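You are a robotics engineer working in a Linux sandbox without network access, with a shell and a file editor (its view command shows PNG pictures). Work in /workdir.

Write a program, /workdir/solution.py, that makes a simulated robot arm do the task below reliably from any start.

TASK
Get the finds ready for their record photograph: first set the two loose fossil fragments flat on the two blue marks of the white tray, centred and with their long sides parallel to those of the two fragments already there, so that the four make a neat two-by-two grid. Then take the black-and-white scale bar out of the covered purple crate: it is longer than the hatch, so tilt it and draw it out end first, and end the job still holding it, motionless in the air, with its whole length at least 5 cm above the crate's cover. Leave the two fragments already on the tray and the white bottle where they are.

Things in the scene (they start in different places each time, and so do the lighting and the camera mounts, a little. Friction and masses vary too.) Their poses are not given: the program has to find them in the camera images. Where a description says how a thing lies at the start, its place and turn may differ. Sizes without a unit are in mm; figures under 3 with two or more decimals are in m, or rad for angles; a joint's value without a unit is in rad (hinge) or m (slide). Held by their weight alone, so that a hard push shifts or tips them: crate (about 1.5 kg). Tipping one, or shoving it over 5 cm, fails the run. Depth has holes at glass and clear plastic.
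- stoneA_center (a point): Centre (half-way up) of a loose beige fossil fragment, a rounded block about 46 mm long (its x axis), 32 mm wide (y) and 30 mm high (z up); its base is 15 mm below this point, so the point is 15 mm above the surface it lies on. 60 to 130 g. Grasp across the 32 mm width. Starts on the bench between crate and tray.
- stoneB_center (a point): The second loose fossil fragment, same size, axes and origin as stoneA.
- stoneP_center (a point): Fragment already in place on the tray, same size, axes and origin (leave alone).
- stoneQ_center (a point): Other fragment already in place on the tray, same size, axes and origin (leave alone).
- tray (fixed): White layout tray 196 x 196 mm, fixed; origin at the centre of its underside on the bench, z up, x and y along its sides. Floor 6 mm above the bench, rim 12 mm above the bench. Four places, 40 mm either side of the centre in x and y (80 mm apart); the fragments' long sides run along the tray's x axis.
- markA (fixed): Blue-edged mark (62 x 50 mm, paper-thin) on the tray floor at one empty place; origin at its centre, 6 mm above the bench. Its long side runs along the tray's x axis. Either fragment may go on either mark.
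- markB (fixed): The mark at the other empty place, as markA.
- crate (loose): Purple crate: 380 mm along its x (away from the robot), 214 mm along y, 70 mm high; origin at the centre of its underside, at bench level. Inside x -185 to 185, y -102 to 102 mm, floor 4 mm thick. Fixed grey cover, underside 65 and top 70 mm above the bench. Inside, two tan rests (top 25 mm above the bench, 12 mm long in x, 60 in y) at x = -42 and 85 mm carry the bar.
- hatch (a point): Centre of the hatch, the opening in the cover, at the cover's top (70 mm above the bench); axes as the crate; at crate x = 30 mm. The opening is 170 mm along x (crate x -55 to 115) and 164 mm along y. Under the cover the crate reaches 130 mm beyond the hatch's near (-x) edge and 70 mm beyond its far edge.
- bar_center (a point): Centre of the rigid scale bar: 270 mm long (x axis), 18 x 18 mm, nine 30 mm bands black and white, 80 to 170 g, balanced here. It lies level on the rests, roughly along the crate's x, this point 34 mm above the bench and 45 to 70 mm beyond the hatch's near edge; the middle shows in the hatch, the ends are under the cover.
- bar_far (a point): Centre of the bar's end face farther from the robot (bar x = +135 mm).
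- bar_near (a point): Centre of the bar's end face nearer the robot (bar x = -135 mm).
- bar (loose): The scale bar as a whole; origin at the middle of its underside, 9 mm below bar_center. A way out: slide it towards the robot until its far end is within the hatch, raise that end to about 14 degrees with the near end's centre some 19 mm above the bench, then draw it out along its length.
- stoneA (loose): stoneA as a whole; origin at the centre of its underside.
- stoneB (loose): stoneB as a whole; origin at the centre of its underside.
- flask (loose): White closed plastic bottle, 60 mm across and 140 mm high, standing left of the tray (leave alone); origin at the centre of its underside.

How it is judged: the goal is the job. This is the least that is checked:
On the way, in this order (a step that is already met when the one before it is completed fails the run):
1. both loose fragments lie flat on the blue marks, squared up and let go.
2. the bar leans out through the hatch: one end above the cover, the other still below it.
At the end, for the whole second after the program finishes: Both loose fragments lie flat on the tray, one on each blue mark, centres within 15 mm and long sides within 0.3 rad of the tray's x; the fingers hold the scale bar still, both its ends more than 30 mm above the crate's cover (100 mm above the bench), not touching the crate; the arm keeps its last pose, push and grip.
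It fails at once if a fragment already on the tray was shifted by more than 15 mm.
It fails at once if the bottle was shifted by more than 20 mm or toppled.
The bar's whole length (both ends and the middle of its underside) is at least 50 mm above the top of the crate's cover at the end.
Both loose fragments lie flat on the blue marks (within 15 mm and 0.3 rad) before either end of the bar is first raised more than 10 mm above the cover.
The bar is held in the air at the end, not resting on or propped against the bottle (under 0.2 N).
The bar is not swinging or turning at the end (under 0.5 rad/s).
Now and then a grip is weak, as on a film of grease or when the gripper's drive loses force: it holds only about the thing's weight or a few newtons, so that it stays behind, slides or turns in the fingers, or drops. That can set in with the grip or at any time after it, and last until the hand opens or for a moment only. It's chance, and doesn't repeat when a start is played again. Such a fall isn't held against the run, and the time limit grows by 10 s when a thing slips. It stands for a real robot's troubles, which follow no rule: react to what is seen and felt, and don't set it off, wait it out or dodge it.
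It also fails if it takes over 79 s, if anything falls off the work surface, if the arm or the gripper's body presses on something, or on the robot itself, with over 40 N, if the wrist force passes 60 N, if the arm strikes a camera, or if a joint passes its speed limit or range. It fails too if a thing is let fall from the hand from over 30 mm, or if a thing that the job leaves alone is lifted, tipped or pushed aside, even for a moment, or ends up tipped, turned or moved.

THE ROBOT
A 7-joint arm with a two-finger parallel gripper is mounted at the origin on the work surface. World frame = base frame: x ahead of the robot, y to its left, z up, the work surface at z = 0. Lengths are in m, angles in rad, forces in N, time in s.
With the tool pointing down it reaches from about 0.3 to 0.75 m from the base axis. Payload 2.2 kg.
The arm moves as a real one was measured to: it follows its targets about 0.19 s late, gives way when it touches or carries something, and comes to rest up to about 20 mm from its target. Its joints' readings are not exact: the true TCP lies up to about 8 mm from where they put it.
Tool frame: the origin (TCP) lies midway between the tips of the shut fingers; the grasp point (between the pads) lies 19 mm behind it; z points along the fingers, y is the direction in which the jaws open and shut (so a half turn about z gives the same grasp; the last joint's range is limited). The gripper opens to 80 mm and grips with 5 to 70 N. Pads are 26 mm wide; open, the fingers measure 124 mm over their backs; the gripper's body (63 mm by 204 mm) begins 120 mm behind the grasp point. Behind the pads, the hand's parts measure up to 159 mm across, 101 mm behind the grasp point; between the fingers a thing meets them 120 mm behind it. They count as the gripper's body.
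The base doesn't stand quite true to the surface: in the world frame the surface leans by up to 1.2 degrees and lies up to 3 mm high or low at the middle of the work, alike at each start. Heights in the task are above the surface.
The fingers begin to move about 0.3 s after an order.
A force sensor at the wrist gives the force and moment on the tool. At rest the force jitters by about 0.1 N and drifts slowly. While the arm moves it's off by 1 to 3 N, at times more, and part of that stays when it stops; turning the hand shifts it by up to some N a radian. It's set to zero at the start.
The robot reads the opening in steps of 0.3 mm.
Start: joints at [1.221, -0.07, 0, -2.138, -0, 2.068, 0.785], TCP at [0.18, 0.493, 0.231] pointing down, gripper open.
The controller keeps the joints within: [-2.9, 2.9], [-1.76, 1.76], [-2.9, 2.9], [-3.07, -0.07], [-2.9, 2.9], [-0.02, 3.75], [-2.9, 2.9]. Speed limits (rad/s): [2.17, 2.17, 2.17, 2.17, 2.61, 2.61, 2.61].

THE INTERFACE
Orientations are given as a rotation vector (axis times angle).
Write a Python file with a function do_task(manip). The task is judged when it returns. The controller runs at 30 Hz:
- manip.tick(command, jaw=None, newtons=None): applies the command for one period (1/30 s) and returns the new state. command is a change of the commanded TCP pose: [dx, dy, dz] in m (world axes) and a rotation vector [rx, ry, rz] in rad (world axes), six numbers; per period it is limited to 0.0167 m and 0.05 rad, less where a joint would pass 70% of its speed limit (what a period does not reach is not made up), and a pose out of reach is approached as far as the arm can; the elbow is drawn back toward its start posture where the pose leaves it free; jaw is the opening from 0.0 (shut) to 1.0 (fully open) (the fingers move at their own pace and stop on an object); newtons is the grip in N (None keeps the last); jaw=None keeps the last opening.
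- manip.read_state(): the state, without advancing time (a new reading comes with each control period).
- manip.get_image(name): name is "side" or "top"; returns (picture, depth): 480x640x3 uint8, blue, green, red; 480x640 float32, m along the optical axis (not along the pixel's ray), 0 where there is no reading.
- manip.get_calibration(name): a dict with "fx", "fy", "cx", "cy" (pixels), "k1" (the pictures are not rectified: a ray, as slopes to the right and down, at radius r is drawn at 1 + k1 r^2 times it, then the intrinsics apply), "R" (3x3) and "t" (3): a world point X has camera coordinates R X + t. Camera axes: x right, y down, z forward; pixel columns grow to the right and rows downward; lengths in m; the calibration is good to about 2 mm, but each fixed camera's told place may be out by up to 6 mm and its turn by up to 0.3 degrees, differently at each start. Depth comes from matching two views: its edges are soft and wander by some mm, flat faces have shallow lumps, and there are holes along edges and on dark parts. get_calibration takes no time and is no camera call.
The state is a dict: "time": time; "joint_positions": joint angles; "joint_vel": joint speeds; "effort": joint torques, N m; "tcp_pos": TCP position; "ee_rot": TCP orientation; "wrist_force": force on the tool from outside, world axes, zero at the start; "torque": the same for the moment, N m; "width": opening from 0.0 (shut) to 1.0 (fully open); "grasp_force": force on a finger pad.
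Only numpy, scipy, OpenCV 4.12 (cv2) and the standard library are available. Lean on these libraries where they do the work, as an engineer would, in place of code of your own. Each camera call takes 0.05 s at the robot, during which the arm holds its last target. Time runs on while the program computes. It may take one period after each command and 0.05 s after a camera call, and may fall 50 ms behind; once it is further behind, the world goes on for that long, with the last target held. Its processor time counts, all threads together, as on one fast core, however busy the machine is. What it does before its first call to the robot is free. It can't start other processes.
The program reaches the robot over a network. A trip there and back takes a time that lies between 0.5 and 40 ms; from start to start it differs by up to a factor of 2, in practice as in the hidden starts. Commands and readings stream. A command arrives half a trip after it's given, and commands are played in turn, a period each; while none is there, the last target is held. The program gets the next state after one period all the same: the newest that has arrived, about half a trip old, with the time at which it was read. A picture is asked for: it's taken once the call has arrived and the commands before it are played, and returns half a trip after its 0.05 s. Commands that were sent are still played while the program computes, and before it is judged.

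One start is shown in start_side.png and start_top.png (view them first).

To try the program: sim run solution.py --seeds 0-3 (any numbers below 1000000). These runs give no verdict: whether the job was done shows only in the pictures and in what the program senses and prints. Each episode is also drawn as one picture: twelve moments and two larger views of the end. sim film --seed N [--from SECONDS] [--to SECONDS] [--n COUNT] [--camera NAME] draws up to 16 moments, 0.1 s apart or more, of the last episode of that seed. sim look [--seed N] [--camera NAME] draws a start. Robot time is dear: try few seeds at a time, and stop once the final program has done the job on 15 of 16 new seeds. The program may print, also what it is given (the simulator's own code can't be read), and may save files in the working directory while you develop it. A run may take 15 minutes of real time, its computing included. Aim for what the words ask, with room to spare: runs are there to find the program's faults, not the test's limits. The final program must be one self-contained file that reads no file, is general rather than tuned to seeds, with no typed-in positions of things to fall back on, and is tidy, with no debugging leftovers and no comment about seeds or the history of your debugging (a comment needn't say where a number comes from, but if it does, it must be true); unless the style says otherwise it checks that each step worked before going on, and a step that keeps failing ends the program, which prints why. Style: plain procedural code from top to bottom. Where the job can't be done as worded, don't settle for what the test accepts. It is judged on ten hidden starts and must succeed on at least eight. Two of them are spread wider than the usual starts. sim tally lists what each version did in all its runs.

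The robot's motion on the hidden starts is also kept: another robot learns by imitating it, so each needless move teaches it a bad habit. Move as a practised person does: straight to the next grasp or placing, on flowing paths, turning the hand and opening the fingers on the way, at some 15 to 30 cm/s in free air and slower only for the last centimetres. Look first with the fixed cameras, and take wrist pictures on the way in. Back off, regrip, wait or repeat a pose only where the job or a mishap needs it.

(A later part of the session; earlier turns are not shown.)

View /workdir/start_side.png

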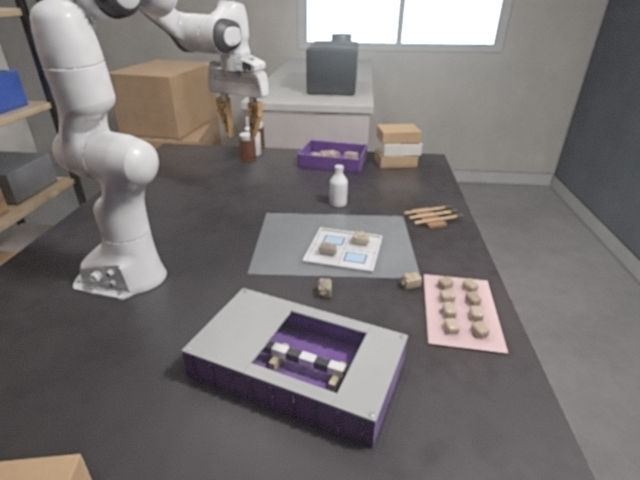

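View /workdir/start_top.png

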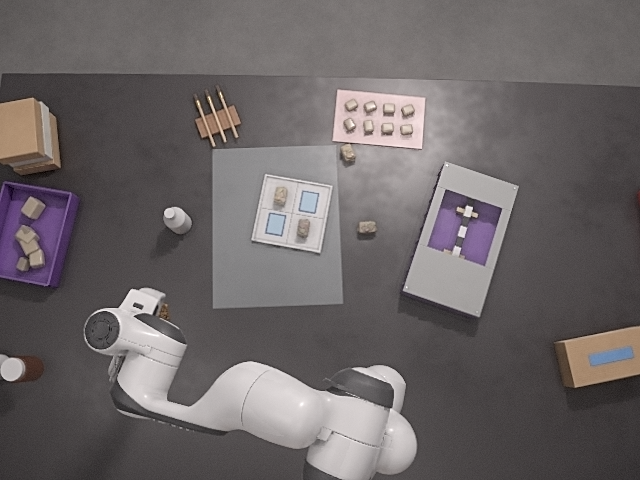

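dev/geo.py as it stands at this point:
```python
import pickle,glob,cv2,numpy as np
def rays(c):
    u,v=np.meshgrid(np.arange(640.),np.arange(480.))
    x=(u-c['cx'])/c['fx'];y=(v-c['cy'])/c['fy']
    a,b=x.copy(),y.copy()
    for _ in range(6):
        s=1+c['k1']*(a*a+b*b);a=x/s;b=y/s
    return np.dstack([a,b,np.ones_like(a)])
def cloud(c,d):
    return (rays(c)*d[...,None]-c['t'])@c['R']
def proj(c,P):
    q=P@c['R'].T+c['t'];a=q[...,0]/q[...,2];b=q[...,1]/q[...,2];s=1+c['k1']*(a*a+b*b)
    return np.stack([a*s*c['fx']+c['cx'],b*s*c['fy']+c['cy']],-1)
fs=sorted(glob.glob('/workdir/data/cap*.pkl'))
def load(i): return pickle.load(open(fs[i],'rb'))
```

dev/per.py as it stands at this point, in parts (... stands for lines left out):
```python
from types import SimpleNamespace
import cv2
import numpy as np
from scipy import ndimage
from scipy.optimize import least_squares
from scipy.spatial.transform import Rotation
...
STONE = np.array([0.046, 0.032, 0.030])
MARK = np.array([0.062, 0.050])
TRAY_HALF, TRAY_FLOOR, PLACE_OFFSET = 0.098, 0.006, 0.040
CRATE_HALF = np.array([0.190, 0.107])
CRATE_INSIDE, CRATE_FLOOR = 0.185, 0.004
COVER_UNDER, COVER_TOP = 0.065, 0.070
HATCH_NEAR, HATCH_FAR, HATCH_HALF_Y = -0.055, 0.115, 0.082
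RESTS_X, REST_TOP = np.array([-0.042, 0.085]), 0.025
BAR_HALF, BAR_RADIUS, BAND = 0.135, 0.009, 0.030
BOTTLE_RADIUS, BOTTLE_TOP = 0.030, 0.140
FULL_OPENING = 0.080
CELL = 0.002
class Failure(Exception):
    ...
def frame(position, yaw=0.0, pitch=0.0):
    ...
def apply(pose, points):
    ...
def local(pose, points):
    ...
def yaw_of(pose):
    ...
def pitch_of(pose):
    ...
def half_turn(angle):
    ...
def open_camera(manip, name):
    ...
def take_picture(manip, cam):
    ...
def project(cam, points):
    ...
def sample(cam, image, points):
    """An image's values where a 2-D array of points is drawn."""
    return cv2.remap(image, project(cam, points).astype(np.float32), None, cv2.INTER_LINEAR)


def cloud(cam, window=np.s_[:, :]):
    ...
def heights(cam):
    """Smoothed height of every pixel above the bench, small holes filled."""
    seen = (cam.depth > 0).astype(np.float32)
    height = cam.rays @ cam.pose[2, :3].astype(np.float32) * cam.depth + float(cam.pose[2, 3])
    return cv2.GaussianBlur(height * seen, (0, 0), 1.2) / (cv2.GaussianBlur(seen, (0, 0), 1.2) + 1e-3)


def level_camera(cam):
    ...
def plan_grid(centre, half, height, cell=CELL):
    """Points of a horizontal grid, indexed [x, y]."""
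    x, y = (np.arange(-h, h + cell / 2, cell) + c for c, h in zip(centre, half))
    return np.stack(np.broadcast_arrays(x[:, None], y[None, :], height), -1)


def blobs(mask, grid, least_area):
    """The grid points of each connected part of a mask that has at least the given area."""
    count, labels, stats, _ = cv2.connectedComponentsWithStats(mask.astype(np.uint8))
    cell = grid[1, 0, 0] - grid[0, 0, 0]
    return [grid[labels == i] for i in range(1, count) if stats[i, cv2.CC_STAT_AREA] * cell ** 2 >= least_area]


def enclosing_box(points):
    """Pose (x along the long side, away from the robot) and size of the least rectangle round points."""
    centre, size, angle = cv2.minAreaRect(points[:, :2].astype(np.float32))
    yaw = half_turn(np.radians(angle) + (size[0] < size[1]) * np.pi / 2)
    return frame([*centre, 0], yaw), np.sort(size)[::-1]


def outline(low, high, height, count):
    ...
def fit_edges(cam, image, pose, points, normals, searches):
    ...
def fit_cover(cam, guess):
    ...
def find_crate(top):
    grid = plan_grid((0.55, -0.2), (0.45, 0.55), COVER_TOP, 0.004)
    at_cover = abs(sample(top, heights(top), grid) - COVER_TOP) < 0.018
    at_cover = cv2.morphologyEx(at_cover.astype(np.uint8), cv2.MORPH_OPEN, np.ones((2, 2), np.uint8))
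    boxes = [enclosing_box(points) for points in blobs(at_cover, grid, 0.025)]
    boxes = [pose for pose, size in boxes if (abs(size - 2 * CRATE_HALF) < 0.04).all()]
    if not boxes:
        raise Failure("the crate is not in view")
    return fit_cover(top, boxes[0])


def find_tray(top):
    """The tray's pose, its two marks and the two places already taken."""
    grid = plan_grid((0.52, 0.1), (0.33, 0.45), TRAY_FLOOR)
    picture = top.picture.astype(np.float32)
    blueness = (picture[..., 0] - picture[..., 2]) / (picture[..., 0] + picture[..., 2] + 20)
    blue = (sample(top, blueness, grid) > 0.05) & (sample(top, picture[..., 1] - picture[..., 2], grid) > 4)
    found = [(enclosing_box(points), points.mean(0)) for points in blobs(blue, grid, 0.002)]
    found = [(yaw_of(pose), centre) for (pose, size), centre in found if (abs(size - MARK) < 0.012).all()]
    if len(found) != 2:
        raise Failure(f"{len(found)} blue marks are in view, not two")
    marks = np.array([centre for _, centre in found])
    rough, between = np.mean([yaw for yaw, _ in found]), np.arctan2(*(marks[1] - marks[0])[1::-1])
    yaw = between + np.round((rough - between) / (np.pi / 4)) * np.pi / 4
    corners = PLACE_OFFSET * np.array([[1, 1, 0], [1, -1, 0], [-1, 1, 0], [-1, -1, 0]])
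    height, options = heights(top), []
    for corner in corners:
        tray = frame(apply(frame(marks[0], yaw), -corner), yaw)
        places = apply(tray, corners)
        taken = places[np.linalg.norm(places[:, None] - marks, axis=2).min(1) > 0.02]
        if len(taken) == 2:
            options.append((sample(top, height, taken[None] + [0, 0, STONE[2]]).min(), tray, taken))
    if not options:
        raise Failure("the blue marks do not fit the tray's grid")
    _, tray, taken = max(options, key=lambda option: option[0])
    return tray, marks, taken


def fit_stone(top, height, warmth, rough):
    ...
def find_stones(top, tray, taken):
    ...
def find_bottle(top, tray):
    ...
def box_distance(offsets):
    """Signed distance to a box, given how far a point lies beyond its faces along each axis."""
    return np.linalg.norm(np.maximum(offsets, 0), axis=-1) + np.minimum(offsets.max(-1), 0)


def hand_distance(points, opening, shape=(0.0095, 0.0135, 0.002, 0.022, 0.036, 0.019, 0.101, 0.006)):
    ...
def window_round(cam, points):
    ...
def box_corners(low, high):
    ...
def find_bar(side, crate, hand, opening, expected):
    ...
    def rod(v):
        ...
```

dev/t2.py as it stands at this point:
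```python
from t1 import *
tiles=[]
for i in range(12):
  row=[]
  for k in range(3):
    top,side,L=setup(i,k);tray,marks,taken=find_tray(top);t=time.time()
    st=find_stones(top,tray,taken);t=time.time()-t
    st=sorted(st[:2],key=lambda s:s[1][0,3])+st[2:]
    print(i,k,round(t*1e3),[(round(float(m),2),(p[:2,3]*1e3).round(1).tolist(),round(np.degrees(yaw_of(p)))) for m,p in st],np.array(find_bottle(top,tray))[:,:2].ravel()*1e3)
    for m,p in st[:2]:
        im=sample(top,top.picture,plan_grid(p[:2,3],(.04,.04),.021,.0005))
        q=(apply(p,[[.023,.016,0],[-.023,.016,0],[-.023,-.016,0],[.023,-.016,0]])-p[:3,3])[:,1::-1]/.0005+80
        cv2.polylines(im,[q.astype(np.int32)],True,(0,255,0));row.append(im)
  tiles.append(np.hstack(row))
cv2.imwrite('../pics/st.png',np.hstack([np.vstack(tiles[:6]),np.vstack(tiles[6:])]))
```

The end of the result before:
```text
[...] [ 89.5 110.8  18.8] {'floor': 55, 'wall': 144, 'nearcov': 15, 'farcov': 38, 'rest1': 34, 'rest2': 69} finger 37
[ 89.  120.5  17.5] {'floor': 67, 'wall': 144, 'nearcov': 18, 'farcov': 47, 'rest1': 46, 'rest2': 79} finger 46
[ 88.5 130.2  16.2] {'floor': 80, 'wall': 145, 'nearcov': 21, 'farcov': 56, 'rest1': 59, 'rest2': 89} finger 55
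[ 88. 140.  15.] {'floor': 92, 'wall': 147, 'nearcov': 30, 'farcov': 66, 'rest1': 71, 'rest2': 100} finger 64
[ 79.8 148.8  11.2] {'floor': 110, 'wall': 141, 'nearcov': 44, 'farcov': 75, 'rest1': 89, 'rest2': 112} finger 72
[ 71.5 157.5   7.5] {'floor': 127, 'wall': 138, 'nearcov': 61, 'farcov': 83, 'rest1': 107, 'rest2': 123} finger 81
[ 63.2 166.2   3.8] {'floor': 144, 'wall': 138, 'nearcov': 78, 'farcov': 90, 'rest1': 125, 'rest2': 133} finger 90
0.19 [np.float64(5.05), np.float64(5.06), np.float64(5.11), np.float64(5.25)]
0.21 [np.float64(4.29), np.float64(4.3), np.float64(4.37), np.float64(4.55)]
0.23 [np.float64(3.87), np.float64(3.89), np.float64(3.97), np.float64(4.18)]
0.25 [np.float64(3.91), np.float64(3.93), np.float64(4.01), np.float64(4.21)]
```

```bash
cd /workdir; cat > solution.py <<'E'
"""Sets two fossil fragments on the tray's marks, then draws the scale bar out of the crate.

Everything is planned in the bench frame: the side camera's world, levelled so that the bench is
z = 0. The top camera is tied to that frame by the crate's cover, which both cameras see, and the
arm by fitting a model of the hand to the side camera's depth on the way in to each grasp or placing.
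Poses are 4x4 matrices. The hand's pose is "upright": origin at the TCP, z up along the fingers'
backs, y the way the jaws open.
"""
from collections import deque
from itertools import permutations, product
from types import SimpleNamespace

import cv2
import numpy as np
from scipy import ndimage
from scipy.optimize import least_squares
from scipy.spatial.transform import Rotation

# Sizes from the task, in m.
STONE = np.array([0.046, 0.032, 0.030])
MARK = np.array([0.062, 0.050])
TRAY_HALF, TRAY_FLOOR, PLACE_OFFSET = 0.098, 0.006, 0.040
CRATE_HALF = np.array([0.190, 0.107])
CRATE_INSIDE, CRATE_FLOOR = 0.185, 0.004
COVER_UNDER, COVER_TOP = 0.065, 0.070
HATCH_NEAR, HATCH_FAR, HATCH_HALF_Y = -0.055, 0.115, 0.082
RESTS_X, REST_TOP = np.array([-0.042, 0.085]), 0.025
BAR_HALF, BAR_RADIUS, BAND = 0.135, 0.009, 0.030
FULL_OPENING = 0.080

# Motion.
PERIOD = 1 / 30
LAG = 0.225                      # s by which the arm's readings follow its targets
PICTURE_AGE = 0.04               # s by which a picture is older than the state read after it
BLEND = np.hanning(13)[1:-1] / np.hanning(13).sum()   # rounds the corners between straight moves
TRAVEL, NEAR, CLOSE = 0.27, 0.15, 0.07   # m/s
TURN_RATE, TILT_RATE = 1.1, 0.35         # rad/s
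TOUCH_FORCE, BUMP_FORCE = 5.0, 12.0      # N
STONE_GRIP, BAR_GRIP = 40, 60            # N
TRIES = 4

# The way out, as (x, z, pitch) of the bar's centre in the crate's frame.
BAR_BACK = (-0.033, 0.043, 0.05)     # slid towards the robot, far end within the hatch
BAR_OUT = [(-0.033, 0.052, 0.245),   # far end raised above the cover
           (0.020, 0.067, 0.295),    # drawn along its length
           (0.092, 0.099, 0.350)]    # near end within the hatch
BAR_SHOWN = (0.055, 0.170, 0.0)      # level, well above the cover

CELL = 0.002
UPRIGHT = np.diag([1.0, -1.0, -1.0])


class Failure(Exception):
    """The job cannot go on; the message says why."""


class Mishap(Exception):
    """A step went wrong and can be tried again."""


class Contact(Mishap):
    """The wrist felt more force than the move allows."""


# ---------------------------------------------------------------- poses

def frame(position, yaw=0.0, pitch=0.0, roll=0.0):
    """A pose; a positive pitch raises its +x end."""
    pose = np.eye(4)
    pose[:3, :3] = Rotation.from_euler("ZYX", [yaw, -pitch, roll]).as_matrix()
    pose[:3, 3] = position
    return pose


def yaw_of(pose):
    return np.arctan2(pose[1, 0], pose[0, 0])


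def pitch_of(pose):
    return np.arcsin(pose[2, 0])


def to_vector(pose):
    return np.r_[pose[:3, 3], yaw_of(pose), pitch_of(pose), np.arctan2(pose[2, 1], pose[2, 2])]


def to_pose(vector):
    return frame(vector[:3], *vector[3:])


def between(base, pose):
    """A pose as seen from another."""
    return np.linalg.inv(base) @ pose


def apply(pose, points):
    return np.asarray(points) @ pose[:3, :3].T + pose[:3, 3]


def local(pose, points):
    return (np.asarray(points) - pose[:3, 3]) @ pose[:3, :3]


def backed(pose, distance):
    """A pose moved along its own z."""
    return pose @ frame([0, 0, distance])


def half_turn(angle):
    """The equivalent of an undirected angle within a quarter turn of zero."""
    return (angle + np.pi / 2) % np.pi - np.pi / 2


# ---------------------------------------------------------------- shapes

def box_distance(beyond):
    """Signed distance to a box, given how far a point lies beyond its faces along each axis."""
    return np.linalg.norm(np.maximum(beyond, 0), axis=-1) + np.minimum(beyond.max(-1), 0)


def hand_distance(points, opening):
    """Signed distance of points in the hand's frame from its two wedge fingers and its body."""
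    x, y, z = abs(points[:, 0]), abs(points[:, 1]), points[:, 2]
    half_width = np.interp(z, [0, 0.12], [0.010, 0.013])
    half_thickness = np.interp(z, [0, 0.03, 0.08], [0.002, 0.0095, 0.019])
    finger = np.c_[x - half_width, abs(y - opening / 2 - half_thickness) - half_thickness, abs(z - 0.06) - 0.06]
    body = np.c_[x - 0.019, y - 0.100, 0.139 - z]
    return np.minimum(box_distance(finger), box_distance(body))


def outline(low, high, height, count, inset=0.0):
    """Points along a horizontal rectangle's sides, and their outward normals."""
    (x0, y0), (x1, y1) = low, high
    corners = np.array([[x0, y0, height], [x1, y0, height], [x1, y1, height], [x0, y1, height], [x0, y0, height]])
    share = np.linspace(inset, 1 - inset, count)[:, None]
    points = np.vstack([a + share * (b - a) for a, b in zip(corners, corners[1:])])
    return points, np.repeat([[0, -1, 0], [1, 0, 0], [0, 1, 0], [-1, 0, 0]], count, axis=0)


def cover_edges(count, inset=0.0):
    """Points on the cover's outer edges and round the hatch, and normals pointing off the cover."""
    outer = outline(-CRATE_HALF, CRATE_HALF, COVER_TOP, count, inset)
    hatch = outline((HATCH_NEAR, -HATCH_HALF_Y), (HATCH_FAR, HATCH_HALF_Y), COVER_TOP, count, inset)
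    return np.vstack([outer[0], hatch[0]]), np.vstack([outer[1], -hatch[1]])


def stone_edges(stone):
    """Points round a fragment's top, set a little high so as to keep the fingers well off it."""
    return apply(stone, outline(-STONE[:2] / 2, STONE[:2] / 2, STONE[2] / 2 + 0.012, 6)[0])


def bar_ends(bar):
    return apply(bar, [[-BAR_HALF, 0, 0], [BAR_HALF, 0, 0]])


def plan_grid(centre, half, height, cell=CELL):
    """Points of a horizontal grid, indexed [x, y]."""
    x, y = (np.arange(-h, h + cell / 2, cell) + c for c, h in zip(centre, half))
    return np.stack(np.broadcast_arrays(x[:, None], y[None, :], height), -1)


# ---------------------------------------------------------------- cameras

def open_camera(manip, name):
    """A camera's calibration, its pose and the ray (at unit depth) of each pixel."""
    cal = manip.get_calibration(name)
    u, v = np.meshgrid(np.arange(640, dtype=np.float32), np.arange(480, dtype=np.float32))
    x, y = (u - float(cal["cx"])) / float(cal["fx"]), (v - float(cal["cy"])) / float(cal["fy"])
    drawn, scale = x * x + y * y, np.ones_like(x)
    for _ in range(4):
        scale = 1 + float(cal["k1"]) * drawn / scale ** 2
    pose = np.eye(4)
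    pose[:3, :3], pose[:3, 3] = cal["R"].T, -cal["R"].T @ cal["t"]
    return SimpleNamespace(name=name, cal=cal, pose=pose, rays=np.dstack([x / scale, y / scale, np.ones_like(x)]))


def take_picture(manip, cam):
    cam.picture, cam.depth = manip.get_image(cam.name)


def project(cam, points):
    p = local(cam.pose, points)
    slope = p[..., :2] / p[..., 2:]
    slope *= 1 + cam.cal["k1"] * (slope[..., :1] ** 2 + slope[..., 1:] ** 2)
    return slope * [cam.cal["fx"], cam.cal["fy"]] + [cam.cal["cx"], cam.cal["cy"]]


def sample(cam, image, points):
    """An image's values where a 2-D array of points is drawn."""
    return cv2.remap(image, project(cam, points).astype(np.float32), None, cv2.INTER_LINEAR)


def window_round(cam, pose, low, high):
    """The part of the picture that shows a box given in a pose's frame."""
    pixels = project(cam, apply(pose, list(product(*zip(low, high)))))
    (u0, v0), (u1, v1) = np.clip([pixels.min(0), pixels.max(0) + 1], [0, 0], [639, 479]).astype(int)
    return np.s_[v0:v1 + 1, u0:u1 + 1]


def cloud(cam, window, seen=True):
    """Points and colours of those pixels in a window that have a depth and are marked in `seen`."""
    depth = cam.depth[window]
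    seen = (depth > 0) & seen
    return apply(cam.pose, cam.rays[window][seen] * depth[seen, None]), cam.picture[window][seen].astype(float)


def heights(cam):
    """Smoothed height of every pixel above the bench, small holes filled."""
    seen = (cam.depth > 0).astype(np.float32)
    height = cam.rays @ cam.pose[2, :3].astype(np.float32) * cam.depth + float(cam.pose[2, 3])
    return cv2.GaussianBlur(height * seen, (0, 0), 1.2) / (cv2.GaussianBlur(seen, (0, 0), 1.2) + 1e-3)


def level_camera(cam):
    """Fits the bench and moves the camera's pose so that the bench is z = 0; returns that move."""
    points, _ = cloud(cam, np.s_[::4, ::4])
    points = points[(abs(points - [0.5, 0, 0]) < [0.35, 0.6, 0.03]).all(1)]
    rows, keep = np.c_[points[:, :2], np.ones(len(points))], np.ones(len(points), bool)
    for _ in range(8):
        plane = np.linalg.lstsq(rows[keep], points[keep, 2], rcond=None)[0]
        rise = abs(points[:, 2] - rows @ plane)
        keep = rise < 3 * np.median(rise)
    correction = frame([0, 0, -plane[2]], 0, -plane[0], -plane[1])
    cam.pose = correction @ cam.pose
    return correction


# ---------------------------------------------------------------- finding things

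def blobs(mask, grid, least_area, opening=2):
    """The grid points of each connected part of a mask that has at least the given area."""
    mask = ndimage.binary_opening(mask, np.ones((opening, opening)))
    count, labels, stats, _ = cv2.connectedComponentsWithStats(mask.astype(np.uint8))
    cell = grid[1, 0, 0] - grid[0, 0, 0]
    return [grid[labels == i] for i in range(1, count) if stats[i, cv2.CC_STAT_AREA] * cell ** 2 >= least_area]


def enclosing_box(points):
    """Pose (x along the long side, away from the robot) and size of the least rectangle round points."""
    centre, size, angle = cv2.minAreaRect(points[:, :2].astype(np.float32))
    yaw = half_turn(np.radians(angle) + (size[0] < size[1]) * np.pi / 2)
    return frame([*centre, 0], yaw), np.sort(size)[::-1]


def fit_cover(cam, crate):
    """Moves the crate's pose until the edges of its light cover lie where the picture turns darker."""
    green = cam.picture[..., 1].astype(np.float32)
    points, normals = cover_edges(14, inset=0.12)
    rows = np.c_[normals[:, :2], np.cross(points, normals)[:, 2], np.ones(len(points))]
    for search in (0.024, 0.007):
        steps = np.arange(-search, search, 0.0005)
        profiles = sample(cam, green, apply(crate, points[:, None] + steps[:, None] * normals[:, None]))
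        found = steps[ndimage.gaussian_filter1d(profiles, 3, order=1, mode="nearest").argmin(1)]
        x, y, yaw, _ = least_squares(lambda v: rows @ v - found, np.zeros(4), lambda v: rows.copy(),
                                     loss="soft_l1", f_scale=0.0007, ftol=1e-4, gtol=1e-12).x
        crate = crate @ frame([x, y, 0], yaw)
    return crate


def find_crate(top):
    grid = plan_grid((0.55, -0.2), (0.45, 0.55), COVER_TOP, 0.004)
    for points in blobs(abs(sample(top, heights(top), grid) - COVER_TOP) < 0.018, grid, 0.025):
        pose, size = enclosing_box(points)
        if (abs(size - 2 * CRATE_HALF) < 0.04).all():
            return fit_cover(top, pose)
    raise Failure("the crate is not in view")


def find_tray(top):
    """Poses of the tray, of a fragment set on each mark, and of the two fragments already there."""
    grid = plan_grid((0.52, 0.2), (0.34, 0.46), TRAY_FLOOR)
    blue, green, red = cv2.split(sample(top, top.picture, grid).astype(np.float32))
    marks, yaws = [], []
    for points in blobs((blue - red > 0.05 * (blue + red + 20)) & (green - red > 4), grid, 0.002):
        pose, size = enclosing_box(points)
        if (abs(size - MARK) < 0.012).all():
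            marks.append(points.mean(0))
            yaws.append(yaw_of(pose))
    if len(marks) != 2:
        raise Failure(f"{len(marks)} blue marks are in view instead of two")

    # The line through the marks runs along a side or a diagonal of the tray, and gives its exact turn.
    marks = np.array(marks)
    line = np.arctan2(marks[1, 1] - marks[0, 1], marks[1, 0] - marks[0, 0])
    yaw = line + np.round((np.mean(yaws) - line) / (np.pi / 4)) * np.pi / 4
    corners = PLACE_OFFSET * np.array(list(product((1, -1), (1, -1), [0])))
    height, layouts = heights(top), []
    for corner in corners:
        tray = frame(apply(frame(marks[0], yaw), -corner), yaw)
        places = apply(tray, corners)
        taken = places[np.linalg.norm(places[:, None] - marks, axis=2).min(1) > 0.02]
        if len(taken) == 2:
            layouts.append((sample(top, height, taken[None] + [0, 0, STONE[2]]).min(), tray, taken))
    if not layouts:
        raise Failure("the blue marks do not fit the tray's grid")
    _, tray, taken = max(layouts, key=lambda layout: layout[0])
    marks, taken = ([backed(frame(place, yaw), STONE[2] / 2) for place in places] for places in (marks, taken))
    return tray, marks, taken


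def find_bottle(top, tray):
    """Points over the bottle, which is whatever stands that tall to the left of the tray."""
    grid = plan_grid((0.55, tray[1, 3] + 0.25), (0.30, 0.25), 0.125, 0.004)
    tall = abs(sample(top, heights(top), grid) - 0.122) < 0.038
    return np.vstack([np.empty((0, 3)), *blobs(tall, grid, 0.001, opening=5)])[::3] + [0, 0, 0.015]


def fit_stone(top, images, rough):
    """Matches a turned block to height and colour images near a place; returns x, y, yaw and the match."""
    grid = plan_grid(rough, (0.050, 0.050), 0.019)
    maps = [sample(top, image, grid) for image in images]
    x, y, _ = np.moveaxis(plan_grid((0, 0), (0.036, 0.036), 0), -1, 0)
    yaws, scores = np.radians(np.arange(-90, 90, 6)), []
    for c, s in zip(np.cos(yaws), np.sin(yaws)):
        outside = np.maximum(abs(c * x + s * y) - STONE[0] / 2, abs(c * y - s * x) - STONE[1] / 2)
        block = np.clip(0.5 - outside / 0.006, 0, 1).astype(np.float32)
        scores.append(sum(cv2.matchTemplate(m, block, cv2.TM_CCOEFF_NORMED) for m in maps) / len(maps))
    scores = np.array(scores)
    weight = np.maximum(scores - scores.max() + 0.02, 0)
    shift = (np.array(ndimage.center_of_mass(weight)[1:]) - (scores.shape[1] - 1) / 2) * CELL
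    return *(rough[:2] + shift), np.angle(weight.sum((1, 2)) @ np.exp(2j * yaws)) / 2, scores.max()


def find_stones(scene):
    """Poses of the centres of the two fragments to be placed, as far as the top camera shows them."""
    top, height = scene.top, heights(scene.top)
    blue, green, red = cv2.split(top.picture.astype(np.float32))
    pinkness = (red - green) / (red + green + 20)
    grid = plan_grid((0.52, 0.1), (0.30, 0.52), 0.024, 0.004)
    relief = ndimage.gaussian_filter(np.clip(sample(top, height, grid), 0, 0.1), 2)
    peaks = (relief == ndimage.maximum_filter(relief, 7)) & (relief > 0.017) & (relief < 0.045)
    ring = outline((-0.03, -0.03), (0.03, 0.03), -0.024, 6)[0][None]
    found = []
    for rough in grid[peaks]:
        # The look-alikes lie on a pink board; this test also drops what is seen against the crate's purple.
        if np.median(sample(top, pinkness, rough + ring)) > 0.05:
            continue
        if any(np.linalg.norm(rough[:2] - stone[:2, 3]) < 0.02 for stone in scene.taken):
            continue
        x, y, yaw, match = fit_stone(top, (height, red - blue), rough)
        on_tray = abs(local(scene.tray, [x, y, 0])[:2]).max() < TRAY_HALF
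        found.append((match, frame([x, y, STONE[2] / 2 + TRAY_FLOOR * on_tray], yaw)))
    stones = []
    for match, pose in sorted(found, key=lambda item: -item[0]):
        if match > 0.6 and all(np.linalg.norm(pose[:2, 3] - other[:2, 3]) > 0.025 for other in stones + scene.taken):
            stones.append(pose)
    return stones[:2]


def bar_points(scene, hand, opening):
    """The side camera's black or white points round the crate that are neither crate nor hand."""
    side, low, high = scene.side, np.array([-0.26, -0.17, 0.009]), np.array([0.32, 0.17, 0.27])
    window = window_round(side, scene.crate, low, high)
    depth, cross = side.depth[window], cv2.getStructuringElement(cv2.MORPH_CROSS, (3, 3))
    smooth = cv2.dilate(depth, cross) - cv2.erode(np.where(depth > 0, depth, 9), cross) < 0.016
    height = side.rays[window] @ side.pose[2, :3].astype(np.float32) * depth + side.pose[2, 3]
    points, colours = cloud(side, window, smooth & (height > low[2]))
    p = local(scene.crate, points)
    x, y, z = p[:, 0], abs(p[:, 1]), p[:, 2]
    in_hatch = (x > HATCH_NEAR + 0.008) & (x < HATCH_FAR - 0.008) & (y < HATCH_HALF_Y - 0.008)
    inside = (abs(x) < CRATE_INSIDE - 0.01) & (y < 0.09) & (z < COVER_UNDER - 0.008)
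    outside = (abs(x) > CRATE_HALF[0] + 0.015) | (y > CRATE_HALF[1] + 0.015) | (z > COVER_TOP + 0.008)
    keep = in_hatch | inside | outside
    points, colours, p = points[keep], colours[keep], p[keep]
    rests = (abs(p[:, :1] - RESTS_X).min(1) < 0.010) & (p[:, 2] < REST_TOP + 0.003)
    grey = np.ptp(colours, axis=1) < 10 + 0.12 * colours.max(1)
    in_hand = local(hand, points)
    off_hand = (hand_distance(in_hand, opening) > 0.008) & (in_hand[:, 2] < 0.11)
    keep = (p > low).all(1) & (p < high).all(1) & ~rests & grey & off_hand
    return points[keep], colours[keep, 1]


def fit_rod(scene, points):
    """A pose on the axis of the square rod that most of the points lie on, and which points do."""
    a, b = points[np.random.default_rng(0).integers(len(points), size=(2, 120))]
    lines = (b - a) / (np.linalg.norm(b - a, axis=1, keepdims=True) + 1e-9)
    few = points[::len(points) // 250 + 1]
    support = (np.linalg.norm(np.cross(few - a[:, None], lines[:, None]), axis=2) < 0.011).sum(1)
    best = np.argmax(support * (np.linalg.norm(b - a, axis=1) > 0.02))
    near = points[np.linalg.norm(np.cross(points - a[best], lines[best]), axis=1) < 0.022]
    line, centre = lines[best] * np.sign(lines[best] @ scene.crate[:3, 0]), near.mean(0)
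    sight = centre - scene.side.pose[:3, 3]
    yaw, pitch = np.arctan2(line[1], line[0]), np.arcsin(line[2])
    rough = frame(centre + 0.007 * sight / np.linalg.norm(sight), yaw, pitch)

    def rod(v):
        return frame(apply(rough, [0, v[0], v[1]]), yaw + 10 * v[2], pitch + 10 * v[3])

    def gaps(v, points):
        return box_distance(abs(local(rod(v), points)[:, 1:]) - BAR_RADIUS)

    v = least_squares(lambda v: 1000 * gaps(v, near[::len(near) // 500 + 1]), np.full(4, 1e-3),
                      loss="cauchy", f_scale=1.5, x_scale=1e-3, ftol=1e-3).x
    return rod(v), abs(gaps(v, points)) < 0.004


def find_bar(scene, hand, opening, expected):
    """Pose of the bar's centre in the crate's frame, or None; `expected` only settles close calls."""
    points, brightness = bar_points(scene, hand, opening)
    if len(points) < 80:
        return None
    axis, on_rod = fit_rod(scene, points)
    if on_rod.sum() < 80:
        return None

    # Along the axis, the bands must match (the top and the side are lit differently) ...
    p, shade = local(axis, points[on_rod]), np.log(brightness[on_rod] + 10)
    for face in (p[:, 2] > abs(p[:, 1]), p[:, 2] <= abs(p[:, 1])):
        if face.any():
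            shade[face] -= np.percentile(shade[face], [15, 85]).mean()
    shifts = np.arange(-0.15, 0.15, 0.001)[:, None]
    along = p[::2, 0] - shifts
    bands = np.where(abs(along) < BAR_HALF + 0.003, -np.sign(np.cos(np.pi / BAND * along)) * shade[::2], -abs(shade[::2]))
    match = bands.sum(1) / abs(shade[::2]).sum()

    # ... and the bar cannot be where the camera sees through, nor in an end wall or the bench.
    stations = np.arange(-0.29, 0.29, 0.003)
    probes = apply(axis, stations[:, None] * [1, 0, 0])
    through = sample(scene.side, scene.side.depth, probes[None])[0] > local(scene.side.pose, probes)[:, 2] + 0.008
    x, y, z = local(scene.crate, probes).T
    solid = (abs(abs(x) - CRATE_INSIDE - 0.01) < 0.01) & (abs(y) < CRATE_HALF[1]) & (z < COVER_UNDER) | (z < 0)
    match -= (abs(stations - shifts) < BAR_HALF - 0.006) @ (0.02 * through + 0.06 * solid)
    axis = between(scene.crate, axis)
    match = ndimage.gaussian_filter1d(match, 1.5)
    best = np.argmax(match - 0.7 * abs(shifts[:, 0] - local(axis, expected[:3, 3])[0]))
    return axis @ frame([shifts[best, 0], 0, 0]) if match[best] > 0.4 else None


def survey(manip):
    """The first look: ties both cameras to the bench frame and finds everything in it."""
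    top, side = open_camera(manip, "top"), open_camera(manip, "side")
    take_picture(manip, top)
    take_picture(manip, side)
    tilt = (to_vector(level_camera(top)) + to_vector(level_camera(side))) / 2
    seen_from_top = find_crate(top)
    crate = fit_cover(side, seen_from_top)
    shift = crate[:3, 3] - seen_from_top[:3, 3]
    if np.linalg.norm(shift) > 0.035:
        raise Failure("the two cameras disagree about where the crate is")
    top.pose = frame(shift) @ top.pose
    tray, marks, taken = find_tray(top)
    return SimpleNamespace(top=top, side=side, tilt=to_pose(tilt), crate=crate, tray=tray, marks=marks,
                           taken=taken, bottle=find_bottle(top, tray))


# ---------------------------------------------------------------- the arm

def start_arm(manip, to_bench):
    """The arm's control state. Targets and readings are kept as (x, y, z, yaw, pitch, roll) vectors."""
    arm = SimpleNamespace(manip=manip, to_bench=to_bench, readings=deque(maxlen=12), forces=deque(maxlen=3),
                          targets=deque(maxlen=20), trim=np.zeros(6), jaw=None, newtons=None, held=None)
    note_state(arm, manip.read_state())
    arm.command = to_pose(arm.reading)
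    halt(arm)
    feel_for(arm, BUMP_FORCE)
    return arm


def note_state(arm, state):
    pose = frame(state["tcp_pos"])
    pose[:3, :3] = Rotation.from_rotvec(state["ee_rot"]).as_matrix() @ UPRIGHT
    arm.state, arm.reading, arm.opening = state, to_vector(pose), state["width"] * FULL_OPENING
    arm.readings.append(np.r_[state["time"], arm.reading])
    arm.forces.append(state["wrist_force"])


def recalled(history, time):
    """The entry of a history of (time, vector) rows at a given time."""
    rows = np.array(history)
    return np.array([np.interp(time, rows[:, 0], column) for column in rows.T[1:]])


def hand_pose(arm):
    return arm.to_bench @ to_pose(arm.reading)


def halt(arm):
    """Drops what is left of a move: the target becomes where the hand is."""
    arm.setpoint = hand_pose(arm)
    arm.queue = deque([arm.reading] * len(BLEND), maxlen=len(BLEND))
    arm.targets.clear()
    arm.targets.append(np.r_[arm.state["time"], arm.reading])


def feel_for(arm, limit):
    """From now on, a change of the wrist force by more than the limit counts as contact."""
    arm.force_zero, arm.force_limit = np.mean(arm.forces, axis=0), limit


def tracking_error(arm):
    """How far the hand is from its lagged target, less what a slightly different lag would explain."""
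    then = arm.state["time"] - LAG
    error = recalled(arm.targets, then) - arm.reading
    rate = (recalled(arm.targets, then + 0.05) - recalled(arm.targets, then - 0.05)) / 0.1
    for part, slow in ((np.s_[:3], 0.10), (np.s_[3:], 0.35)):
        error[part] -= rate[part] * (rate[part] @ error[part]) / (rate[part] @ rate[part] + slow ** 2)
    return error


def tick(arm, trimming=True):
    """One period: follows the blended setpoint, trims out sag and friction, and watches grip and force."""
    arm.queue.append(to_vector(between(arm.to_bench, arm.setpoint)))
    target, error = BLEND @ np.array(arm.queue), tracking_error(arm)
    if trimming:
        most = np.repeat([0.02, 0.08], 3)
        arm.trim = np.clip(arm.trim + 3.0 * PERIOD * error, -most, most)
    wanted = to_pose(target + arm.trim + 0.5 * error)
    shift = wanted[:3, 3] - arm.command[:3, 3]
    turn = Rotation.from_matrix(wanted[:3, :3] @ arm.command[:3, :3].T).as_rotvec()
    shift /= max(1, np.linalg.norm(shift) / 0.016)
    turn /= max(1, np.linalg.norm(turn) / 0.048)
    arm.command[:3, 3] += shift
    arm.command[:3, :3] = Rotation.from_rotvec(turn).as_matrix() @ arm.command[:3, :3]
    note_state(arm, arm.manip.tick(np.r_[shift, turn], arm.jaw, arm.newtons))
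    arm.targets.append(np.r_[arm.state["time"], target])

    if arm.held is not None and arm.opening < arm.held - 0.007:
        arm.held = None
        halt(arm)
        raise Mishap("it slipped out of the fingers")
    force = np.linalg.norm(np.mean(arm.forces, axis=0) - arm.force_zero)
    if force > arm.force_limit:
        arm.force_limit = np.inf
        halt(arm)
        raise Contact(f"the hand met {force:.0f} N")


def move(arm, pose, speed, tilt_rate=TURN_RATE):
    """Runs the setpoint straight to a pose; the hand is still under way on return, so moves flow together."""
    start = to_vector(arm.setpoint)
    way = to_vector(pose) - start
    duration = max(np.linalg.norm(way[:3]) / speed, np.linalg.norm(way[3:]) / TURN_RATE, abs(way[4]) / tilt_rate)
    for share in np.linspace(0, 1, max(1, round(duration / PERIOD)) + 1)[1:]:
        arm.setpoint = to_pose(start + share * way)
        tick(arm)


def arrive(arm, tolerance):
    """Waits for the hand to reach the setpoint."""
    for _ in range(50):
        miss = to_vector(hand_pose(arm)) - to_vector(arm.setpoint)
        if np.linalg.norm(miss[:3]) < tolerance and np.linalg.norm(miss[3:]) < 12 * tolerance:
            return
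        tick(arm)
    if np.linalg.norm(miss[:3]) > tolerance + 0.005:
        halt(arm)
        raise Mishap(f"the hand stopped {1000 * np.linalg.norm(miss[:3]):.0f} mm short of its target")


def lower_onto(arm, pose):
    """The last centimetres down to a pose, stopping early on touch."""
    feel_for(arm, TOUCH_FORCE)
    try:
        move(arm, pose, CLOSE)
        arrive(arm, 0.0025)
    except Contact:
        pass
    feel_for(arm, np.inf)


def close_on(arm, width, newtons):
    """Shuts the fingers and checks that they hold something of the given width."""
    arm.jaw, arm.newtons = 0.0, newtons
    openings = deque(maxlen=3)
    for _ in range(45):
        tick(arm, trimming=False)
        openings.append(arm.opening)
        if arm.opening < width + 0.005 and len(openings) == 3 and np.ptp(openings) < 0.0005:
            break
    if abs(arm.opening - width) > 0.005:
        raise Mishap(f"the fingers shut to {1000 * arm.opening:.0f} mm instead of {1000 * width:.0f} mm")
    arm.held = arm.opening


def let_go(arm, width):
    """Opens the fingers just clear of a thing of the given width."""
    arm.held, arm.jaw = None, max(width + 0.014, arm.opening) / FULL_OPENING
    feel_for(arm, np.inf)
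    for _ in range(40):
        if arm.opening > width + 0.006:
            break
        tick(arm, trimming=False)
    else:
        raise Failure("the fingers do not open")


def look_from_side(arm, scene):
    """Takes a side picture and returns the arm's reading, as a pose, at the moment it was taken."""
    take_picture(arm.manip, scene.side)
    note_state(arm, arm.manip.read_state())
    return to_pose(recalled(arm.readings, arm.state["time"] - PICTURE_AGE))


def align_hand(arm, scene, reading, trust=0.7):
    """Corrects the arm's tie to the bench frame by where the last side picture shows the hand."""
    hand, low, high = arm.to_bench @ reading, [-0.045, -0.125, 0.03 if arm.held else 0.0], [0.045, 0.125, 0.18]
    points, _ = cloud(scene.side, window_round(scene.side, hand, low, high))
    on_crate = (abs(local(scene.crate, points)) < [*(CRATE_HALF + 0.01), COVER_TOP + 0.008]).all(1)
    points = local(hand, points[~on_crate & (points[:, 2] > 0.045)])
    points = points[(points > low).all(1) & (points < high).all(1)]
    points = points[::len(points) // 700 + 1]
    if len(points) < 150:
        return
    fit = least_squares(lambda shift: 1000 * hand_distance(points - shift, arm.opening), np.full(3, 1e-3),
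                        loss="cauchy", f_scale=2, x_scale=1e-3, ftol=1e-4)
    if np.median(abs(fit.fun)) < 4 and np.linalg.norm(fit.x) < 0.025:
        arm.to_bench = frame(trust * hand[:3, :3] @ fit.x) @ arm.to_bench


def choose_grip(thing, depth, obstacles, ways):
    """The grip with most room both inside and outside the fingers, leaning the hand only to gain room.

    `ways` lists (turn about the thing's z, width, penalty); the fingertips go `depth` below its origin.
    """
    grips = []
    for (turn, width, penalty), lean, slack in product(ways, (0, 0.13, -0.13, 0.26, -0.26), (0.026, 0.019, 0.012)):
        in_hand = frame([0, 0, 0.02 * abs(lean) - depth], turn)
        hand = thing @ frame([0, 0, 0], turn, 0, lean) @ frame(in_hand[:3, 3])
        room = min(hand_distance(local(hand, obstacles), width + slack).min(), slack / 2)
        grips.append(SimpleNamespace(hand=hand, in_hand=in_hand, width=width, opening=width + slack, room=room,
                                     merit=room - 0.016 * abs(lean) - penalty))
        if room >= 0.013:
            break
    return max(grips, key=lambda grip: grip.merit)


# ---------------------------------------------------------------- the fragments

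def plan_stone(scene, stone, mark, others, hand):
    """The grip on a fragment and the hand's pose for setting it on a mark, with the least turning."""
    def turning(yaw):
        bearing = np.arctan2(stone[1, 3], stone[0, 3])
        within_wrist_range = -1.85 < yaw - bearing and yaw < 2.6
        return abs(yaw - yaw_of(hand)) + 1.2 * abs(yaw - yaw_of(mark)) if within_wrist_range else np.inf

    def handier(yaw):
        return min(half_turn(yaw) + np.pi * np.array([-1, 0, 1]), key=turning) - yaw_of(stone)

    obstacles = np.vstack([apply(scene.crate, cover_edges(50)[0]), scene.bottle,
                           *(stone_edges(other) for other in others + scene.taken)])
    ways = [(handier(yaw_of(stone)), STONE[1], 0), (handier(yaw_of(stone) + np.pi / 2), STONE[0], 0.012)]
    grip = choose_grip(stone, 0.008, obstacles, ways)
    end_yaw = yaw_of(mark) if grip.width == STONE[1] else yaw_of(mark) + np.copysign(np.pi / 2, yaw_of(grip.hand))
    return grip, frame(mark[:3, 3] + grip.in_hand[:3, 3], end_yaw)


def plan_stones(scene, stones, marks, hand):
    """Pairs the loose fragments with the free marks, in the order with the most room and least travel."""
    loose = [i for i, stone in enumerate(stones) if not any(lies_on(stone, mark) for mark in scene.marks)]
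    plans = []
    for order, goals in product(permutations(loose), permutations(marks)):
        lying, pose, cost, jobs = list(stones), hand, 0, []
        for i, mark in zip(order, goals):
            others = lying[:i] + lying[i + 1:]
            grip, place = plan_stone(scene, stones[i], mark, others, pose)
            cost += np.linalg.norm(np.diff([pose[:3, 3], grip.hand[:3, 3], place[:3, 3]], axis=0), axis=1).sum()
            cost += 10 * any(np.linalg.norm(other[:2, 3] - mark[:2, 3]) < 0.06 for other in others) - 30 * grip.merit
            lying[i], pose = mark, place
            jobs.append((grip, place))
        plans.append((cost + np.linalg.norm(pose[:3, 3] - scene.crate[:3, 3]), jobs))
    return min(plans, key=lambda plan: plan[0])[1]


def lies_on(stone, mark):
    return np.linalg.norm(stone[:2, 3] - mark[:2, 3]) < 0.009 and abs(half_turn(yaw_of(stone) - yaw_of(mark))) < 0.18


def set_stone(arm, scene, grip, place):
    """Picks one fragment up, sets it down and rises clear of it."""
    if grip.room < 0:
        raise Failure("there is no room for the fingers beside a fragment")
    feel_for(arm, BUMP_FORCE)
    arm.jaw = grip.opening / FULL_OPENING
    move(arm, backed(grip.hand, 0.09), TRAVEL)
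    move(arm, backed(grip.hand, 0.025), NEAR)
    align_hand(arm, scene, look_from_side(arm, scene))
    lower_onto(arm, grip.hand)
    try:
        close_on(arm, grip.width, STONE_GRIP)
        feel_for(arm, BUMP_FORCE)
        move(arm, backed(grip.hand, 0.062), NEAR)
        move(arm, backed(place, 0.068), TRAVEL)
        move(arm, backed(place, 0.018), 0.11)
        align_hand(arm, scene, look_from_side(arm, scene))
        lower_onto(arm, backed(place, -0.001))
    except Contact:
        lower_onto(arm, frame([*arm.setpoint[:2, 3], grip.hand[2, 3]], yaw_of(arm.setpoint)))
        raise
    finally:
        let_go(arm, grip.width)
        feel_for(arm, BUMP_FORCE)
        move(arm, backed(arm.setpoint, 0.07), 0.2)


def above_hatch(scene, bar):
    """The hand's pose on the way in to the bar; from here the arm hides nothing of the tray."""
    return scene.crate @ frame([bar[0, 3] + 0.01, bar[1, 3], 0.13], yaw_of(bar))


def arrange_stones(arm, scene, bar):
    """Sets the fragments on the marks, and checks them from above once the hand is over the crate."""
    for attempt in range(TRIES + 1):
        stones = find_stones(scene)
        marks = [mark for mark in scene.marks if not any(lies_on(stone, mark) for stone in stones)]
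        if not marks:
            return
        if attempt == TRIES:
            raise Failure(f"{len(marks)} of the marks still hold no fragment after {TRIES} tries")
        try:
            for grip, place in plan_stones(scene, stones, marks, arm.setpoint):
                set_stone(arm, scene, grip, place)
        except Mishap as mishap:
            print(f"Fragment: {mishap}; looking again.")
        arm.jaw = (2 * BAR_RADIUS + 0.026) / FULL_OPENING
        feel_for(arm, BUMP_FORCE)
        move(arm, above_hatch(scene, bar), TRAVEL)
        move(arm, backed(arm.setpoint, -0.03), NEAR)
        take_picture(arm.manip, scene.top)


# ---------------------------------------------------------------- the bar

def bar_pose(x, z, pitch):
    return frame([x, 0, z], 0, pitch)


def locate_bar(arm, scene, reading, expected):
    """The bar as the last side picture shows it; if it lies on both rests, exactly level on them."""
    bar = find_bar(scene, arm.to_bench @ reading, arm.opening, expected)
    lying = REST_TOP + BAR_RADIUS
    if bar is not None and not arm.held and abs(bar[2, 3] - lying) < 0.004 and abs(pitch_of(bar)) < 0.04:
        return frame([*bar[:2, 3], lying], yaw_of(bar))
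    return bar


def plan_bar_grip(scene, bar):
    """A grip as near the balance point as lets the fingers stay within the hatch."""
    along = max(0.010, HATCH_NEAR + 0.027 - bar[0, 3])
    spot = bar @ frame([along, 0, 0])
    grip = choose_grip(spot, 0.011, cover_edges(50)[0], [(0, 2 * BAR_RADIUS, 0)])
    grip.in_hand[0, 3] = along
    return grip


def bring_out(arm, scene, bar, in_hand):
    def carry(pose, speed):
        move(arm, scene.crate @ pose @ in_hand, speed, TILT_RATE)

    feel_for(arm, TOUCH_FORCE + 2)
    carry(frame([0, 0, 0.008]) @ bar, 0.04)
    carry(bar_pose(*BAR_BACK), 0.06)
    for key, speed in zip(BAR_OUT, (0.05, 0.09, 0.11)):
        carry(bar_pose(*key), speed)
    carry(bar_pose(0.09, 0.14, 0.26), NEAR)
    carry(bar_pose(*BAR_SHOWN), NEAR)
    arrive(arm, 0.005)
    for _ in range(10):
        tick(arm, trimming=False)
    reading = look_from_side(arm, scene)
    expected = between(scene.crate, arm.to_bench @ reading @ np.linalg.inv(in_hand))
    seen = locate_bar(arm, scene, reading, expected)
    print(to_vector(expected).round(3), None if seen is None else to_vector(seen).round(3))


def take_bar(arm, scene, bar):
    grip = plan_bar_grip(scene, bar)
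    hand = scene.crate @ grip.hand
    move(arm, backed(hand, 0.04), NEAR)
    align_hand(arm, scene, look_from_side(arm, scene))
    lower_onto(arm, hand)
    close_on(arm, grip.width, BAR_GRIP)
    x, _, z, _, pitch, _ = to_vector(between(scene.crate @ bar, hand_pose(arm)))
    bring_out(arm, scene, bar, frame([x, 0, z], 0, pitch))


# ---------------------------------------------------------------- the job

def do_task(manip):
    try:
        scene = survey(manip)
        arm = start_arm(manip, scene.tilt)
        start = to_pose(arm.reading)
        align_hand(arm, scene, start, trust=1.0)
        halt(arm)
        bar = locate_bar(arm, scene, start, bar_pose(0, REST_TOP + BAR_RADIUS, 0))
        if bar is None:
            raise Failure("the scale bar is not in view")
        arrange_stones(arm, scene, bar)
        take_bar(arm, scene, bar)
        print("Done: both fragments are on their marks and the bar is held above the crate.")
    except (Failure, Mishap) as reason:
        print(f"Stopped: {reason}.")
E
cat > dev/wrap.py <<'E'

# ======== dev wrapper
import pickle as _pk, os as _os, time as _tm
np.set_printoptions(precision=1,suppress=True,linewidth=200)
_LOG=dict(ticks=[],pics=[],ev=[])
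_G={}
class _M:
    def __init__(s,m): s.m=m; s.t=0
    def tick(s,c,jaw=None,newtons=None):
        jaw,newtons=_fault(s,jaw,newtons)
        st=s.m.tick(c,jaw,newtons); s.t=st['time']; a=_G.get('arm')
        _LOG['ticks'].append(dict(st=st,cmd=np.array(c),jaw=jaw,to_bench=a.to_bench.copy(),target=BLEND@np.array(a.queue),trim=a.trim.copy(),sp=a.setpoint.copy())); return st
    def read_state(s): return s.m.read_state()
    def get_calibration(s,n): _LOG[n+'_cal']=s.m.get_calibration(n); return s.m.get_calibration(n)
    def get_image(s,n):
        r=s.m.get_image(n); _LOG['pics'].append((n,r,s.m.read_state(),len(_LOG['ticks']))); return r
def _fault(s,jaw,newtons): return jaw,newtons
def _trace(name,show):
    f=globals()[name]
    def g(*a,**k):
        pre=a[0].to_bench.copy() if name=='align_hand' else None
        t=_tm.process_time(); r=f(*a,**k); t=_tm.process_time()-t
        print(f"[{_G['m'].t:5.2f}] {name} ({t*1e3:.0f}ms)",show(a,r,pre)); return r
    globals()[name]=g
def _v(p): return None if p is None else np.r_[to_vector(p)[:3]*1e3,np.degrees(to_vector(p)[3:])]
_trace('start_arm',lambda a,r,p:_G.update(arm=r))
_trace('survey',lambda a,r,p:(_G.update(scene=r),_v(r.crate),_v(r.tray))[1:])
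_trace('align_hand',lambda a,r,p:((a[0].to_bench-p)[:3,3]*1e3,a[0].to_bench[:3,3]*1e3))
_trace('find_stones',lambda a,r,p:[(_v(s)[[0,1,3]],min((_v(between(m,s))[[0,1,3]] for m in a[0].marks),key=lambda v:np.hypot(*v[:2]))) for s in r])
_trace('plan_stones',lambda a,r,p:[(_v(g.hand),round(g.opening*1e3),round(float(g.room)*1e3)) for g,_ in r])
_trace('find_bar',lambda a,r,p:(_v(r),'exp',_v(a[3])))
_trace('close_on',lambda a,r,p:(round(a[0].opening*1e3,1),round(a[0].state['grasp_force'],1)))
_trace('lower_onto',lambda a,r,p:(_v(between(a[1],hand_pose(a[0]))),a[0].state['wrist_force']))
_do=do_task
def do_task(manip):
    _G['m']=m=_M(manip)
    try: _do(m)
    finally:
        sc=_G.get('scene')
        if sc: _LOG['scene']=dict(crate=sc.crate,tray=sc.tray,marks=sc.marks,taken=sc.taken,top=sc.top.pose,side=sc.side.pose)
        key=int(abs(_LOG['top_cal']['t'][0])*1e6); print('log',key)
        _pk.dump(_LOG,open('/workdir/data/run_%d.pkl'%key,'wb'))
E
cat > dev/mk.sh <<'E'
cd /workdir; cat solution.py dev/wrap.py $1 > dev/traced.py
E
cat > dev/t6.py <<'E'
import sys;sys.path.insert(0,'/workdir')
from solution import *
import geo,time
np.set_printoptions(precision=1,suppress=True,linewidth=200)
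def _v(p): return None if p is None else np.r_[to_vector(p)[:3]*1e3,np.degrees(to_vector(p)[3:])]
class M:
    def __init__(s,d,k=0): s.d=d;s.k=k
    def get_calibration(s,n): return s.d[n+'_cal']
    def get_image(s,n): return s.d[n][s.k]
    def read_state(s): return s.d['state']
for i in range(len(geo.fs)):
    m=M(geo.load(i));t=[time.time()];sc=survey(m);t.append(time.time());arm=start_arm(m,sc.tilt);st=to_pose(arm.reading);align_hand(arm,sc,st,1);t.append(time.time())
    bar=locate_bar(arm,sc,st,bar_pose(0,.034,0));t.append(time.time());S=find_stones(sc);t.append(time.time());J=plan_stones(sc,S,sc.marks,hand_pose(arm));t.append(time.time())
    print(i,np.diff(t)*1e3,(arm.to_bench-sc.tilt)[:3,3]*1e3,_v(bar),len(sc.bottle));print('    ',[(_v(g.hand),round(g.opening*1e3),round(float(g.room)*1e3),_v(p)[:4]) for g,p in J])
E
cd dev; OMP_NUM_THREADS=1 python3 t6.py
```

```text
0 [60.8  5.6 15.2 38.7  2.8] [-1.1 -1.6  0.1] [-1.3 -0.6 34.  -0.4 -0.   0. ] 46
     [(array([690.8, 164. ,   7. , 111.2,   0. ,   0. ]), 58, 13, array([470.6, 208.8,  13. ,   1.4])), (array([551.5, -27.2,   7. , -36.7,   0. ,   0. ]), 58, 13, array([391. , 206.9,  13. ,   1.4]))]
1 [49.   7.2 10.2 31.9  2.7] [-6.9  4.3  6. ] [ 2.3 -4.4 34.   2.3  0.   0. ] 96
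     [(array([422.9,  92.2,   7. ,  60.7,   0. ,   0. ]), 58, 13, array([395.5, 440.2,  13. ,  -5.7])), (array([690.7, 138.9,   7. ,  68.2,   0. ,   0. ]), 58, 13, array([467.4, 352.4,  13. ,  -5.7]))]
2 [35.3  7.   9.  34.7 10.5] [-5.   0.2  7.3] [-6.1  5.1 34.  -2.2 -0.   0. ] 41
     [(array([395.3, 176.3,   7. ,  64.3,   0. ,   0. ]), 58, 13, array([622.1, 239.5,  13. ,   0.5])), (array([581.3, -49.8,  12.3,   7.4,   0. , -14.9]), 58, 13, array([543. , 158.9,  18.2,   0.5]))]
3 [36.3  6.2 11.3 33.6  3. ] [-6.5  5.2  6. ] [ 8.7  5.2 34.   1.1  0.   0. ] 207
     [(array([567.1,  -1.6,   7. ,  71.7,   0. ,   0. ]), 58, 13, array([492.8, 440.8,  13. , -17.3])), (array([531.5, 139.8,   7. , -30. ,   0. ,   0. ]), 58, 13, array([416.8, 464.5,  13. , -17.3]))]
4 [36.4  4.9  9.6 33.1  3.6] [-1.8  5.  -0.4] [-8.3 -1.4 34.  -1.3 -0.   0. ] 40
     [(array([468.4, -33.7,   7. , -50. ,   0. ,   0. ]), 58, 13, array([541.6, 333. ,  13. ,   0.5])), (array([543. ,  -2.5,   7. , -60.3,   0. ,   0. ]), 58, 13, array([542.3, 253. ,  13. ,   0.5]))]
5 [32.7  4.7 11.  34.1  2.9] [-3.1  3.1  2.9] [ 2.9  3.4 34.  -1.9 -0.   0. ] 43
     [(array([632.8,  62.8,   7. ,  57.5,   0. ,   0. ]), 58, 13, array([458.8, 366.1,  13. , -12.4])), (array([557.1, 167.9,   7. ,  23.4,   0. ,   0. ]), 58, 13, array([441.8, 288.4,  13. , -12.4]))]
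6 [32.1  7.6  9.  35.1  3. ] [-10.1   1.3   3.9] [ 5.3 -2.  34.  -1.2 -0.   0. ] 182
     [(array([463.6,  40.6,   7. ,  97.3,   0. ,   0. ]), 58, 13, array([452.7, 375.9,  13. ,  -1.2])), (array([545.3, 165.5,   7. , -11.1,   0. ,   0. ]), 58, 13, array([534.1, 454.1,  13. ,  -1.2]))]
7 [32.9  8.1  8.4 35.   3. ] [-7.4  1.6  6.8] [-7.4 -1.5 34.  -2.2 -0.   0. ] 67
     [(array([422.6,  19.6,   7. ,  76.6,   0. ,   0. ]), 58, 13, array([390.8, 347.3,  13. ,  -9.2])), (array([496.5, 162.9,   7. ,  33.6,   0. ,   0. ]), 58, 13, array([403.6, 425.9,  13. ,  -9.2]))]
8 [31.9  9.7  8.7 35.8  3.3] [-12.7   9.1   0.2] [-2.1  4.5 34.   1.6  0.   0. ] 46
     [(array([444. ,  83.3,   7. , -52.9,   0. ,   0. ]), 58, 13, array([448.4, 225. ,  13. ,  -7.4])), (array([648.2,  62.2,   7. , -94.3,   0. ,   0. ]), 58, 13, array([538. , 294. ,  13. ,  -7.4]))]
9 [36.1  5.7 11.3 35.4  2.9] [-6.5  0.9  1.9] [10.8 -0.9 34.  -0.5 -0.   0. ] 40
     [(array([653.3, -38.7,   7. ,  88.8,   0. ,   0. ]), 58, 13, array([399.2, 218. ,  13. ,  -8.6])), (array([473.1,  95.3,   7. ,  26.3,   0. ,   0. ]), 58, 13, array([332.1, 309.1,  13. ,  -8.6]))]
10 [43.8  6.9 12.3 37.8  4.1] [-2.4  6.8  2.3] [13.6  2.  34.  -0.7 -0.   0. ] 36
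     [(array([424.9, 127.2,   7. ,  49. ,   0. ,   0. ]), 58, 13, array([553.9, 414.1,  13. ,  12.3])), (array([511.3, 116.5,   7. ,  79. ,   0. ,   0. ]), 58, 13, array([570.9, 336.1,  13. ,  12.3]))]
11 [41.7 10.2  9.5 36.2  3.1] [-12.1   4.1   2. ] [ 8.2  5.5 34.   2.5  0.   0. ] 44
     [(array([400. , 129.5,   7. , 107.6,   0. ,   0. ]), 58, 13, array([475.6, 312.5,  13. , -15.5])), (array([633.4,  -3.3,   7. , -74.9,   0. ,   0. ]), 58, 13, array([497.1, 390.1,  13. , -15.5]))]
```

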